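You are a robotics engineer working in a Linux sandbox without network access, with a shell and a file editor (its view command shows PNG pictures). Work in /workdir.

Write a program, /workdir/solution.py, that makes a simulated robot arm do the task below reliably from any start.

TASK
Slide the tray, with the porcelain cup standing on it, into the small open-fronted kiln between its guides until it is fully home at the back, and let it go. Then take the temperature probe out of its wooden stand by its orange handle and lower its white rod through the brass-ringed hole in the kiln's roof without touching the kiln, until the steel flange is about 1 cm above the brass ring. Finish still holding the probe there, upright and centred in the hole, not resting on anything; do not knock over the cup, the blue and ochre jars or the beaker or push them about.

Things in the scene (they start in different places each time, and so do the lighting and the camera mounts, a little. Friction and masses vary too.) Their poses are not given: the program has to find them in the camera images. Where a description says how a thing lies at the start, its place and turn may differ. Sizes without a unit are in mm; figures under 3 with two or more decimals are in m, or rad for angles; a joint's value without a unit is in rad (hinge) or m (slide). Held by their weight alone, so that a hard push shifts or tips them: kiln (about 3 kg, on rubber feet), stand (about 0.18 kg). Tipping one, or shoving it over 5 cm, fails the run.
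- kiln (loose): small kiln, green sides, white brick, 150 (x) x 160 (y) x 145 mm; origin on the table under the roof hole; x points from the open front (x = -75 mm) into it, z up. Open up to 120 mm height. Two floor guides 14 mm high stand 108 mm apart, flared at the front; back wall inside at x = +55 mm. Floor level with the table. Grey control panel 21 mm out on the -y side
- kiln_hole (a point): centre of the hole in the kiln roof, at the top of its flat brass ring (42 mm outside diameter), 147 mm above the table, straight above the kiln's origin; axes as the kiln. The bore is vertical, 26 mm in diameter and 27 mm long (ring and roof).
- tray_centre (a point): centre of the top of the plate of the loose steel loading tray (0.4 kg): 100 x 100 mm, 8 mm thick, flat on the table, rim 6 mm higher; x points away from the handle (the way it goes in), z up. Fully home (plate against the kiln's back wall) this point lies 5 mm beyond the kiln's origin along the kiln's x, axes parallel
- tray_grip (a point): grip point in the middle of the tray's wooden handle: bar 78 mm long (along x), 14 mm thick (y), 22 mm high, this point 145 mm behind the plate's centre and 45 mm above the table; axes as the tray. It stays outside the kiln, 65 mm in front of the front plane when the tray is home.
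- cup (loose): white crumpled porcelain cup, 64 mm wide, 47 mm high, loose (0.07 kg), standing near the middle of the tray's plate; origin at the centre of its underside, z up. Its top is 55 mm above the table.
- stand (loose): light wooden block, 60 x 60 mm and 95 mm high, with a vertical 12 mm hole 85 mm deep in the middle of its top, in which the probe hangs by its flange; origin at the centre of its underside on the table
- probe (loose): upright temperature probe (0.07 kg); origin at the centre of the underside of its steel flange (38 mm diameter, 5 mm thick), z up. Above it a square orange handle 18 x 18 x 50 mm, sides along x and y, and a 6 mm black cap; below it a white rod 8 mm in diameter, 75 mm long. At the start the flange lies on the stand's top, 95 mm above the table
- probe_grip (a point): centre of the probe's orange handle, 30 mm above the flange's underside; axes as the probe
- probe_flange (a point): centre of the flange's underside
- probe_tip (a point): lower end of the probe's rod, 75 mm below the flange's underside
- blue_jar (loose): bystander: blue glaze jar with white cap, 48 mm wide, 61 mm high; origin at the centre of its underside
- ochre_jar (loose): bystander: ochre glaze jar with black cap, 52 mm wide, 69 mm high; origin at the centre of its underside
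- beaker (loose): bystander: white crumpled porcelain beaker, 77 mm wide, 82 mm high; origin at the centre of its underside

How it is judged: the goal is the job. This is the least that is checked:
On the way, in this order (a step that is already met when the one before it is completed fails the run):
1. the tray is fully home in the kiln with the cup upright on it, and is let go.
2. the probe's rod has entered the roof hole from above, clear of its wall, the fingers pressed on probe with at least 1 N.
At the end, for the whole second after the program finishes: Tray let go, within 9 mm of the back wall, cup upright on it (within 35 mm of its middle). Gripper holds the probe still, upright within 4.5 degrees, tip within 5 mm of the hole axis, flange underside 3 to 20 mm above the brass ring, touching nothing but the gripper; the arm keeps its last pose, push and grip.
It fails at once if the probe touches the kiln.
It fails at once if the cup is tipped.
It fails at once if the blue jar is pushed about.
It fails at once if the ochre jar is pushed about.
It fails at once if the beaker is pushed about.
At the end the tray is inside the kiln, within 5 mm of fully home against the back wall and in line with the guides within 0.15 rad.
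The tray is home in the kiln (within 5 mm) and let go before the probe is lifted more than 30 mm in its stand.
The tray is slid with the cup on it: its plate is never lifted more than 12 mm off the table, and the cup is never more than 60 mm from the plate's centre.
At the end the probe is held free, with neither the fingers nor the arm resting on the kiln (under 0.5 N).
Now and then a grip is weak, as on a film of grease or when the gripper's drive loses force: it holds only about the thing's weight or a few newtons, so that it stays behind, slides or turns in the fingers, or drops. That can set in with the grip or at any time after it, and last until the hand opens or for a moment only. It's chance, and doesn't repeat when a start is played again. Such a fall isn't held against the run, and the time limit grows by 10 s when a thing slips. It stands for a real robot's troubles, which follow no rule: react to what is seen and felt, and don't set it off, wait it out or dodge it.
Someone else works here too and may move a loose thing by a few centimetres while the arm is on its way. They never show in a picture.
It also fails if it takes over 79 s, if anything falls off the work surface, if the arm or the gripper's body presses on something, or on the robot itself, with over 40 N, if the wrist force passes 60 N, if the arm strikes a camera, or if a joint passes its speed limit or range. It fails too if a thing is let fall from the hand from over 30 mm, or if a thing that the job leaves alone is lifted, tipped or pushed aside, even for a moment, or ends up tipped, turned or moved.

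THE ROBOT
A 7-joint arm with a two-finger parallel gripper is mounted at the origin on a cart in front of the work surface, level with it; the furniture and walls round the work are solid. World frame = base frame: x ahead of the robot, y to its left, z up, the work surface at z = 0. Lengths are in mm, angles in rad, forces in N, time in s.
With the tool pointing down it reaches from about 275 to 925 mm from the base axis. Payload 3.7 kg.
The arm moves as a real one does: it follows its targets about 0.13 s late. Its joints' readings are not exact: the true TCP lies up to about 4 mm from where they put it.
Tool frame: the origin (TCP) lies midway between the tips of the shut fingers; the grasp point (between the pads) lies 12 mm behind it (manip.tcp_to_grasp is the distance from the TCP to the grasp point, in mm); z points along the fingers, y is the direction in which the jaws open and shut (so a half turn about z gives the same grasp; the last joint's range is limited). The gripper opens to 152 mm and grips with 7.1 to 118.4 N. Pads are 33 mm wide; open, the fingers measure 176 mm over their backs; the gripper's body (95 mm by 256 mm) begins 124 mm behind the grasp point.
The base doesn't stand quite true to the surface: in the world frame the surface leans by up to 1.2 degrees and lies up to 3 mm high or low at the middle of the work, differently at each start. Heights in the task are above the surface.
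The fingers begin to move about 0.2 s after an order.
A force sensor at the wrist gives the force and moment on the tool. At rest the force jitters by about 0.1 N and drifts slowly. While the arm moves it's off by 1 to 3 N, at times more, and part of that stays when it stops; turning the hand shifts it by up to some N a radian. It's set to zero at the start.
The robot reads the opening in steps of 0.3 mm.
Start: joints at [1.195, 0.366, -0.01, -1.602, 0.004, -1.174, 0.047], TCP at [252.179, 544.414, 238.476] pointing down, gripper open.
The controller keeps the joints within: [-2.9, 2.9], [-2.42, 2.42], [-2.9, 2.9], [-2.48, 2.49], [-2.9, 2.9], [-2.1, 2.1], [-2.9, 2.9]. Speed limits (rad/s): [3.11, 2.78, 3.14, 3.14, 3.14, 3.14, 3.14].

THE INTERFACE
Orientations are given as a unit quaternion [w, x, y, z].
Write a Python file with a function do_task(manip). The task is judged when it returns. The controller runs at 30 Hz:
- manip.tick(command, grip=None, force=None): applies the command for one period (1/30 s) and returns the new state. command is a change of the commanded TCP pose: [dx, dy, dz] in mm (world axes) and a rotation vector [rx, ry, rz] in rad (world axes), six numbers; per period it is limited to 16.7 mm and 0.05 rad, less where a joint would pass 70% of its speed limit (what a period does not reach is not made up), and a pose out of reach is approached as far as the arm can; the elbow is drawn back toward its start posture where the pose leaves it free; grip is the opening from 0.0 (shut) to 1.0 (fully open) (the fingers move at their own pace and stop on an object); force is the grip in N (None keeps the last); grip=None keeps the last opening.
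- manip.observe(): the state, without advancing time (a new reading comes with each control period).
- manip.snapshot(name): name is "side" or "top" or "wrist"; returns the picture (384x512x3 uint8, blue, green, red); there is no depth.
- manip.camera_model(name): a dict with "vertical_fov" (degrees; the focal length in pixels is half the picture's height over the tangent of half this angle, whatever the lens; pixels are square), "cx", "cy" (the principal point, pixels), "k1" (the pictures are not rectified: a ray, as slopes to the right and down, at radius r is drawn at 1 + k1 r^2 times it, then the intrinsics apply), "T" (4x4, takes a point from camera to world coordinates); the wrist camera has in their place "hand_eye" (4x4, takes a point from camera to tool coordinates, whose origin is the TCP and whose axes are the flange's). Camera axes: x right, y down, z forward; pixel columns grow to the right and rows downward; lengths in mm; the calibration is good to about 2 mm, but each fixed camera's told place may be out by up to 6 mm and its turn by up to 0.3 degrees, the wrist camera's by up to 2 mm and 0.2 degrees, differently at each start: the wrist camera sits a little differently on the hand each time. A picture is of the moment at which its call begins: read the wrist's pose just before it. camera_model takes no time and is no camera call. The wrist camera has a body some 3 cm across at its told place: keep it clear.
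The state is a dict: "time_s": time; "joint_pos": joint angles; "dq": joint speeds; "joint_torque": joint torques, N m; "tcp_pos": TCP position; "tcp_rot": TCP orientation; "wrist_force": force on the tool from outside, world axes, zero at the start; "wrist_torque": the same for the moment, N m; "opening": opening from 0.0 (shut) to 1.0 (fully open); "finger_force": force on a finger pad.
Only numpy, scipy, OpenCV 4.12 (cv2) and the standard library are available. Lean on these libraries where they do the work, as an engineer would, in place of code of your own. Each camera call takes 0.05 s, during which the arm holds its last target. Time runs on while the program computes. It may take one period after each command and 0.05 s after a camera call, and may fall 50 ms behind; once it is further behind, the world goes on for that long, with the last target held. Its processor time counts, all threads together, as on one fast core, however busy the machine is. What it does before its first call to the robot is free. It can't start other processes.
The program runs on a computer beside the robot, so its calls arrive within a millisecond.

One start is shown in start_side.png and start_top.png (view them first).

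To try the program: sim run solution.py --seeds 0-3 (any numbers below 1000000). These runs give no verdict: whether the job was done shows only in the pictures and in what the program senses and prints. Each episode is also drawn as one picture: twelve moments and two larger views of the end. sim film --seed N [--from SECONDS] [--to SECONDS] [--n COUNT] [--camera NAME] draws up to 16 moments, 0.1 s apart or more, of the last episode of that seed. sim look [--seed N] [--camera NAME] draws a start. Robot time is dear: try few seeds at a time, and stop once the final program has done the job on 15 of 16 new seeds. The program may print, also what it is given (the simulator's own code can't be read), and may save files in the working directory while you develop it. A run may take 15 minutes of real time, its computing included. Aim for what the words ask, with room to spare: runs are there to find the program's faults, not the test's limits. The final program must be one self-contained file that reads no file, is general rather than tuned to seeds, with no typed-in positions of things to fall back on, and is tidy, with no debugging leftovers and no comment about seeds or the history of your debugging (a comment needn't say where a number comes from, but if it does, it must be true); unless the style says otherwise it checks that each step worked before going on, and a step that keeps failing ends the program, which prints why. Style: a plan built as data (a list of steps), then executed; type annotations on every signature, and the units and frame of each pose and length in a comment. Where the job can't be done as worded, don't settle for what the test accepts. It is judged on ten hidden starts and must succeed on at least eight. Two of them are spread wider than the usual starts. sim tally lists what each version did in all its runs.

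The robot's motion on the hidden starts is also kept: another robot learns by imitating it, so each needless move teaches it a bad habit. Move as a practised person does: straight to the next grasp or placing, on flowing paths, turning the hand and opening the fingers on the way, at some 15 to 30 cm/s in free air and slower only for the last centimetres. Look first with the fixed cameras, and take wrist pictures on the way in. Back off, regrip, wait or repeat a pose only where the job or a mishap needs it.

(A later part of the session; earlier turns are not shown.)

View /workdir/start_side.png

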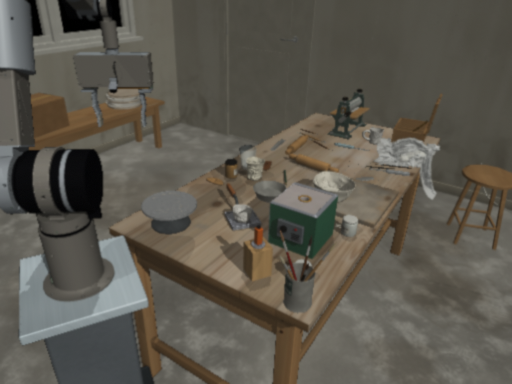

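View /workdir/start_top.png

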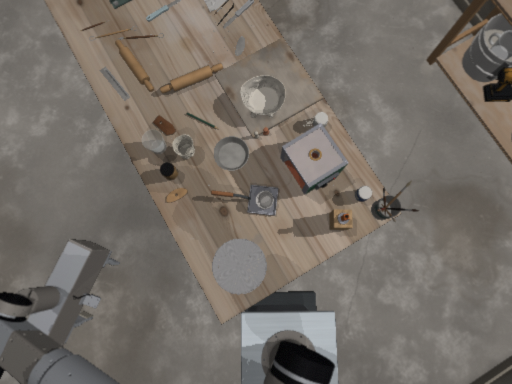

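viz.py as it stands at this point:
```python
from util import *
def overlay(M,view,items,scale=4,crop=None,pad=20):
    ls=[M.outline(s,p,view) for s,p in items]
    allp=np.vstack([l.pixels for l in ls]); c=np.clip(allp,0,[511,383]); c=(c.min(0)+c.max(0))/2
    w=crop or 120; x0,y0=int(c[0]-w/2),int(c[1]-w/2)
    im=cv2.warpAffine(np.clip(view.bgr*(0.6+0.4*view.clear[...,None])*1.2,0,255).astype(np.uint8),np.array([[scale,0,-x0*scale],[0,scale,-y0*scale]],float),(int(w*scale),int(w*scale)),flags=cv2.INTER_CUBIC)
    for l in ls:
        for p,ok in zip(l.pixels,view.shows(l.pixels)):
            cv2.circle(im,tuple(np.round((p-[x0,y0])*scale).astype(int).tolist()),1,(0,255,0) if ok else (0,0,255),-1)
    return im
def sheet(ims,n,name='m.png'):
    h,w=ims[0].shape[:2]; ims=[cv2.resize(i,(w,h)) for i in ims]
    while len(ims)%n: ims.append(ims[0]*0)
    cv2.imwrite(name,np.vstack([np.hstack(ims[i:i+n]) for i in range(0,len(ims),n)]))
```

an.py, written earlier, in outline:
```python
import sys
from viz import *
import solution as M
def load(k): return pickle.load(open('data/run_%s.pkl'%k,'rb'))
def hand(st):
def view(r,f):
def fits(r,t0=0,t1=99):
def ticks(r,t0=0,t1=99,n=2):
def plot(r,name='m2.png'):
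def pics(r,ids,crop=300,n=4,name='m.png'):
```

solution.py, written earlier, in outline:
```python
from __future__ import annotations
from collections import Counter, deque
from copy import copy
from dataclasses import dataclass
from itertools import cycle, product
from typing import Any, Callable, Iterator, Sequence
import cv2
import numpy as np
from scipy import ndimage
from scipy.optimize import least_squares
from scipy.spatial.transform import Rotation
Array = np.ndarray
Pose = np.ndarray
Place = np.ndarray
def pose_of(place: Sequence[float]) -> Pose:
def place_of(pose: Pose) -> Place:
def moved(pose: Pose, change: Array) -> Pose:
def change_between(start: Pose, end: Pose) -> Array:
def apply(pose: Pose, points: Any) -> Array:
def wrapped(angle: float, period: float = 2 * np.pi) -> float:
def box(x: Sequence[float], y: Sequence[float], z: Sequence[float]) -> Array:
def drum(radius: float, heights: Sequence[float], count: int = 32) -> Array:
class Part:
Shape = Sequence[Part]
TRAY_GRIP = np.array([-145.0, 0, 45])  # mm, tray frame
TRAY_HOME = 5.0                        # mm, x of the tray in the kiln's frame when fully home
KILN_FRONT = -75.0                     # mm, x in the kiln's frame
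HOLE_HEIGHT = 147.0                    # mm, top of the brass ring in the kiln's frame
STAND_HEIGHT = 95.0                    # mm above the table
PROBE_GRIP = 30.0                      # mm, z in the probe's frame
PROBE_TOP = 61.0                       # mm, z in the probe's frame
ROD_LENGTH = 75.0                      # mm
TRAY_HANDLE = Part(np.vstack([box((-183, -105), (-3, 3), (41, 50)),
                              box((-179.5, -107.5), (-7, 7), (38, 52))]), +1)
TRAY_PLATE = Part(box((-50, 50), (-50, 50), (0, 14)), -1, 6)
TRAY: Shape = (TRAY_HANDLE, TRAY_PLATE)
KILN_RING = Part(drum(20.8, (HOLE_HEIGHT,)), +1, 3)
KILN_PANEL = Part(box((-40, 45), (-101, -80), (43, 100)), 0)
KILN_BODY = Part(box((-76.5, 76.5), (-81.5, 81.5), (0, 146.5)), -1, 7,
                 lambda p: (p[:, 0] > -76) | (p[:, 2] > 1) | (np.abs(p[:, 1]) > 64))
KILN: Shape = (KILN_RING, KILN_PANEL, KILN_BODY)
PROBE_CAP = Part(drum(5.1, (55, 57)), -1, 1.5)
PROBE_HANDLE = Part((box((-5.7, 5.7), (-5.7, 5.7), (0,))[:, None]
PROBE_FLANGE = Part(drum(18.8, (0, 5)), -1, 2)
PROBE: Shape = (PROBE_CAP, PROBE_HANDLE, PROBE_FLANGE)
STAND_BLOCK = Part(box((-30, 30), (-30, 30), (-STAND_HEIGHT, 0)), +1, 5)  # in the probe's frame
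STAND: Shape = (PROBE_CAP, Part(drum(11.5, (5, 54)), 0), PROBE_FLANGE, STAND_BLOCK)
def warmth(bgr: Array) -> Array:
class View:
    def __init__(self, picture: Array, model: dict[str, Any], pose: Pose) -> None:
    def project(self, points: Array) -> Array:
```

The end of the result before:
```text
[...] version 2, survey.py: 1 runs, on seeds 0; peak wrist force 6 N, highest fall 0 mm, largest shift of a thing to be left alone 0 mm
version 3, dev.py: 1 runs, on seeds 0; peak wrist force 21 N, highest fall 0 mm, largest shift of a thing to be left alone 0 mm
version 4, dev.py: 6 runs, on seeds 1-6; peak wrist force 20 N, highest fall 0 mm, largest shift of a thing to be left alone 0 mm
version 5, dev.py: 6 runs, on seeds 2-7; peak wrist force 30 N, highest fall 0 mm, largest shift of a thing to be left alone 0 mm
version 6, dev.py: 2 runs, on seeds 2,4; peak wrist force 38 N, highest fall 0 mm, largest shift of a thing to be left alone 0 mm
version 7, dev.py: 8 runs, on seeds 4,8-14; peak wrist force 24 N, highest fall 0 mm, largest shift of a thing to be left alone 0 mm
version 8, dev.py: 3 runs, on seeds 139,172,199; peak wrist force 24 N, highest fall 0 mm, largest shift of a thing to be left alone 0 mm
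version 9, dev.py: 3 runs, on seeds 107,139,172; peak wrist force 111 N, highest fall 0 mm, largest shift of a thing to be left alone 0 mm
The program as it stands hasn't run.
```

```bash
cd /workdir && cat > t14.py <<'E'
from viz import *
from solution import *
L=pickle.load(open('data/looks.pkl','rb'));ims=[]
for s in (107,134,183,125,177,150):
  d=L[s];top=View(d['top'],d['top_m'],d['top_m']['T'])
  lv=np.clip(top.warmth*850,0,255).astype(np.uint8);sp=cv2.threshold(lv,0,1,cv2.THRESH_OTSU)[0]
  t,g=table_masks(top)
  a=d['top'][70:330,110:430];b=cv2.applyColorMap(np.clip((lv.astype(int)-sp)*2+128,0,255).astype(np.uint8),cv2.COLORMAP_JET);b[(t&g)>0]//=2
  ims+=[cv2.resize(a,None,fx=1.5,fy=1.5),cv2.resize(b[70:330,110:430],None,fx=1.5,fy=1.5)]
sheet(ims,4)
E
OMP_NUM_THREADS=1 python t14.py
```

View /workdir/m.png

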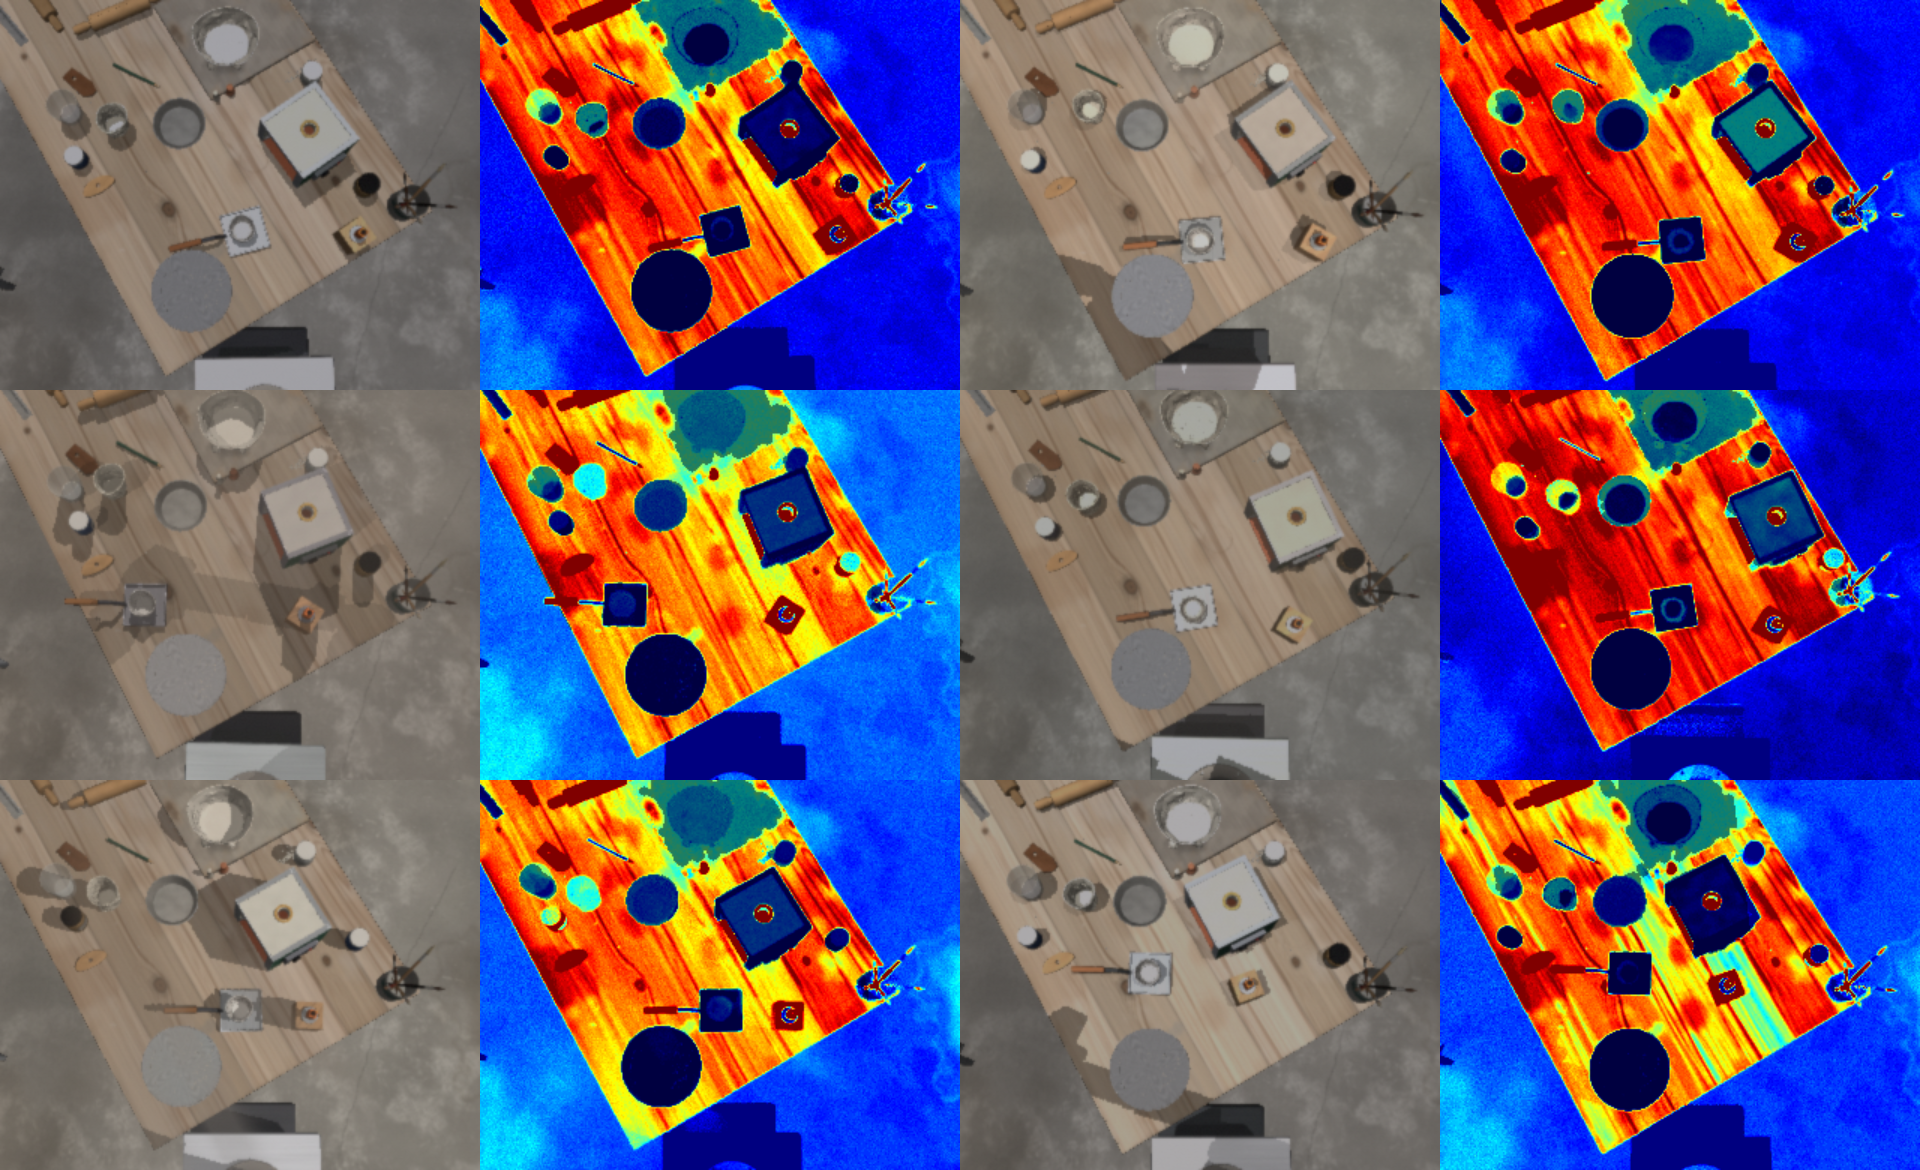

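```bash
cd /workdir && cat > t15.py <<'E'
from an import *
ks=[f.split('_')[1][:-4] for f in sorted(glob.glob('data/run_*.pkl'),key=os.path.getmtime)]
for k in ks:
    try: summary(k)
    except Exception as e: print(k,e)
r=load(ks[-1]);ticks(r,0,1.6,3)
print(np.array(r['pics'][3]['model']['hand_eye']),np.array(r['pics'][0]['model']['T']),r['pics'][3]['model']['vertical_fov'])
E
OMP_NUM_THREADS=1 python t15.py; cat ed.py
```

```text
344218  tray maxF [-5. 10. 19.] @7.0 minff 60 probe maxF [-2. -1. -4.] @11.2 minff 40 trayz -4.5..4.0 kiln top->wrist [-1.2  1.9 -0.6  0.2] j7max 1.96
366734  tray maxF [-3.  4. 16.] @5.5 minff 60 probe maxF [-2. -4. 13.] @9.9 minff 40 trayz -2.0..3.6 kiln top->wrist [-2.1  0.4  0.6 -0. ] j7max 1.70
316809  tray maxF [-10.  13.  21.] @7.9 minff 60 trayz -3.1..5.3 kiln top->wrist [-1.4  1.6  0.   0.2] j7max 1.81
320648  tray maxF [-7. 14. 21.] @8.7 minff 60 probe maxF [-2.  1. 14.] @11.9 minff 5 trayz -5.0..4.8 kiln top->wrist [3.3 3.6 0.  0.3] j7max 2.11
348301  tray maxF [-5.  9.  2.] @9.6 minff 60 trayz -3.7..4.9 kiln top->wrist [-0.7 -2.4  0.  -0.5] j7max 1.95
331730  tray maxF [-2.  3. 15.] @5.5 minff 60 trayz -1.8..4.8 kiln top->wrist [-0.4  2.3  0.   0.1] j7max 1.90
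324749  tray maxF [-6. 15.  8.] @7.1 minff 60 probe maxF [-7. -3. 36.] @12.1 minff 40 trayz -1.9..3.3 kiln top->wrist [-11.9   1.4   1.   -0.2] j7max 2.25
352220  tray maxF [-6. 13. 15.] @6.6 minff 60 probe maxF [3. 0. 3.] @11.1 minff 40 trayz -3.5..4.0 kiln top->wrist [-1.1  1.4 -1.9  0.1] j7max 1.72
362143  tray maxF [-3. 11. 10.] @6.8 minff 16 probe maxF [-0.  2. 25.] @10.1 minff 40 trayz -0.1..3.3 kiln top->wrist [-0.9  1.5  1.  -0.2] j7max 1.84
328872  tray maxF [-7. 14. 13.] @6.6 minff 60 probe maxF [ 4.  2. -0.] @11.7 minff 40 trayz -1.5..2.7 kiln top->wrist [-2.4  1.3  2.1 -0.3] j7max 1.77
336891  tray maxF [-7. 10.  7.] @7.2 minff 60 probe maxF [-5. -1. -0.] @11.6 minff 29 trayz -2.2..3.3 kiln top->wrist [-2.5  2.  -0.4  0.1] j7max 1.69
305924  tray maxF [-9. 14. 18.] @7.2 minff 60 probe maxF [-3.  4. 28.] @10.8 minff 40 trayz -0.1..4.5 kiln top->wrist [-2.7  0.4  5.7  0.3] j7max 1.80
310166  tray maxF [-8. 12. 13.] @7.6 minff 60 probe maxF [2. 0. 9.] @11.2 minff 40 trayz -1.6..4.2 kiln top->wrist [-1.7 -2.6  7.1 -0. ] j7max 2.28
360242  tray maxF [-5. 10. 11.] @8.7 minff 29 probe maxF [ 2.  2. 20.] @12.1 minff 40 trayz -6.2..3.0 kiln top->wrist [-2.8  2.  -4.1  0.1] j7max 2.01
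306950  tray maxF [-3.  6. 16.] @3.9 minff 60 probe maxF [3. 1. 2.] @10.9 minff 40 trayz -1.6..4.6 kiln top->wrist [-2.  -1.   4.7 -0.1] j7max 1.59
330926  tray maxF [-16.  -1.   9.] @7.0 minff 60 probe maxF [ 4. -0.  2.] @14.9 minff 30 trayz -1.5..4.7 kiln top->wrist [-0.9  1.   5.5 -0. ] j7max 1.87
373995  tray maxF [-7. 13. 19.] @7.0 minff 60 probe maxF [ 4. -0. -0.] @11.7 minff 30 trayz -5.1..2.7 kiln top->wrist [ 0.7  0.3 -2.9 -0.1] j7max 1.73
309190  tray maxF [-8. 11. 21.] @7.1 minff 60 probe maxF [3. 2. 2.] @11.6 minff 30 trayz -2.0..4.6 kiln top->wrist [-3.3 -1.5  4.9 -0. ] j7max 1.96
0.29 [251.9 544.  237.8] v   1 miss [-0. -0. -0.] trim [0. 0. 0.] F [ 0.1 -0.   0. ] gap 152.1 ff 0.0
0.39 [251.9 544.  237.8] v   1 miss [ 0.2 -0.2 -0.1] trim [0. 0. 0.] F [-0.4  0.7 -0.7] gap 152.1 ff 0.0
0.49 [255.8 542.3 238.1] v  64 miss [-0.1 -1.1 -0.7] trim [0. 0. 0.] F [0.4 0.4 0.1] gap 144.3 ff 0.0
0.59 [261.8 537.5 237.3] v  93 miss [-2.2 -2.8 -1.9] trim [0. 0. 0.] F [0.  1.1 0.8] gap 123.8 ff 0.0
0.69 [269.1 528.3 234.9] v 132 miss [-2.5 -2.5 -2. ] trim [0. 0. 0.] F [-0.3  0.7  0.3] gap 101.6 ff 0.0
0.79 [278.2 516.7 231.8] v 155 miss [-2.3 -2.3 -1.9] trim [0. 0. 0.] F [ 0.7 -0.8 -0.8] gap 79.2 ff 0.0
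0.89 [287.6 504.5 228.4] v 161 miss [-1.6 -2.6 -1.9] trim [0. 0. 0.] F [ 0.3 -0.9 -0.7] gap 56.7 ff 0.0
0.99 [297.9 492.  225.1] v 165 miss [-1.3 -2.9 -2. ] trim [0. 0. 0.] F [ 0.9 -0.7  0.3] gap 39.3 ff 0.0
1.09 [308.2 479.5 222. ] v 164 miss [-1.3 -3.  -2.1] trim [0. 0. 0.] F [0.  0.7 1.2] gap 36.3 ff 0.0
1.19 [318.5 467.2 219.5] v 161 miss [-1.5 -3.1 -2.7] trim [0. 0. 0.] F [ 0.4 -0.3  0.3] gap 36.1 ff 0.0
1.29 [328.7 455.1 217.3] v 159 miss [-1.7 -3.3 -3.7] trim [0. 0. 0.] F [0.8 0.8 1.1] gap 36.1 ff 0.0
1.39 [338.9 443.2 215.6] v 156 miss [-1.9 -3.6 -5.1] trim [0. 0. 0.] F [0.1 1.4 0.1] gap 36.1 ff 0.0
1.49 [349.  431.5 214.2] v 155 miss [-2.1 -3.9 -6.9] trim [0. 0. 0.] F [-1.6  0.7  1.3] gap 36.1 ff 0.0
1.59 [358.9 419.8 211.6] v 156 miss [-2.4 -4.2 -8. ] trim [0. 0. 0.] F [-0.8 -0.4  0.2] gap 36.1 ff 0.0
[[   0.     -0.97   -0.23   81.88]
 [   1.      0.      0.     -6.62]
 [   0.     -0.23    0.97 -243.24]
 [   0.      0.      0.      1.  ]] [[   0.     -0.98    0.18  309.19]
 [  -1.     -0.01   -0.03  104.4 ]
 [   0.03   -0.18   -0.98 1415.78]
 [   0.      0.      0.      1.  ]] 59.75437305860892
class Ed:
    def __init__(s,f='solution.py'): s.f=f; s.s=open(f).read()
    def rep(s,a,b):
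        assert s.s.count(a)>=1,a
        s.s=s.s.replace(a,b)
    def between(s,a,b,new):
        i=s.s.index(a);j=s.s.index(b,i) if b else len(s.s);s.s=s.s[:i]+new+s.s[j:]
    def save(s): open(s.f,'w').write(s.s)
```

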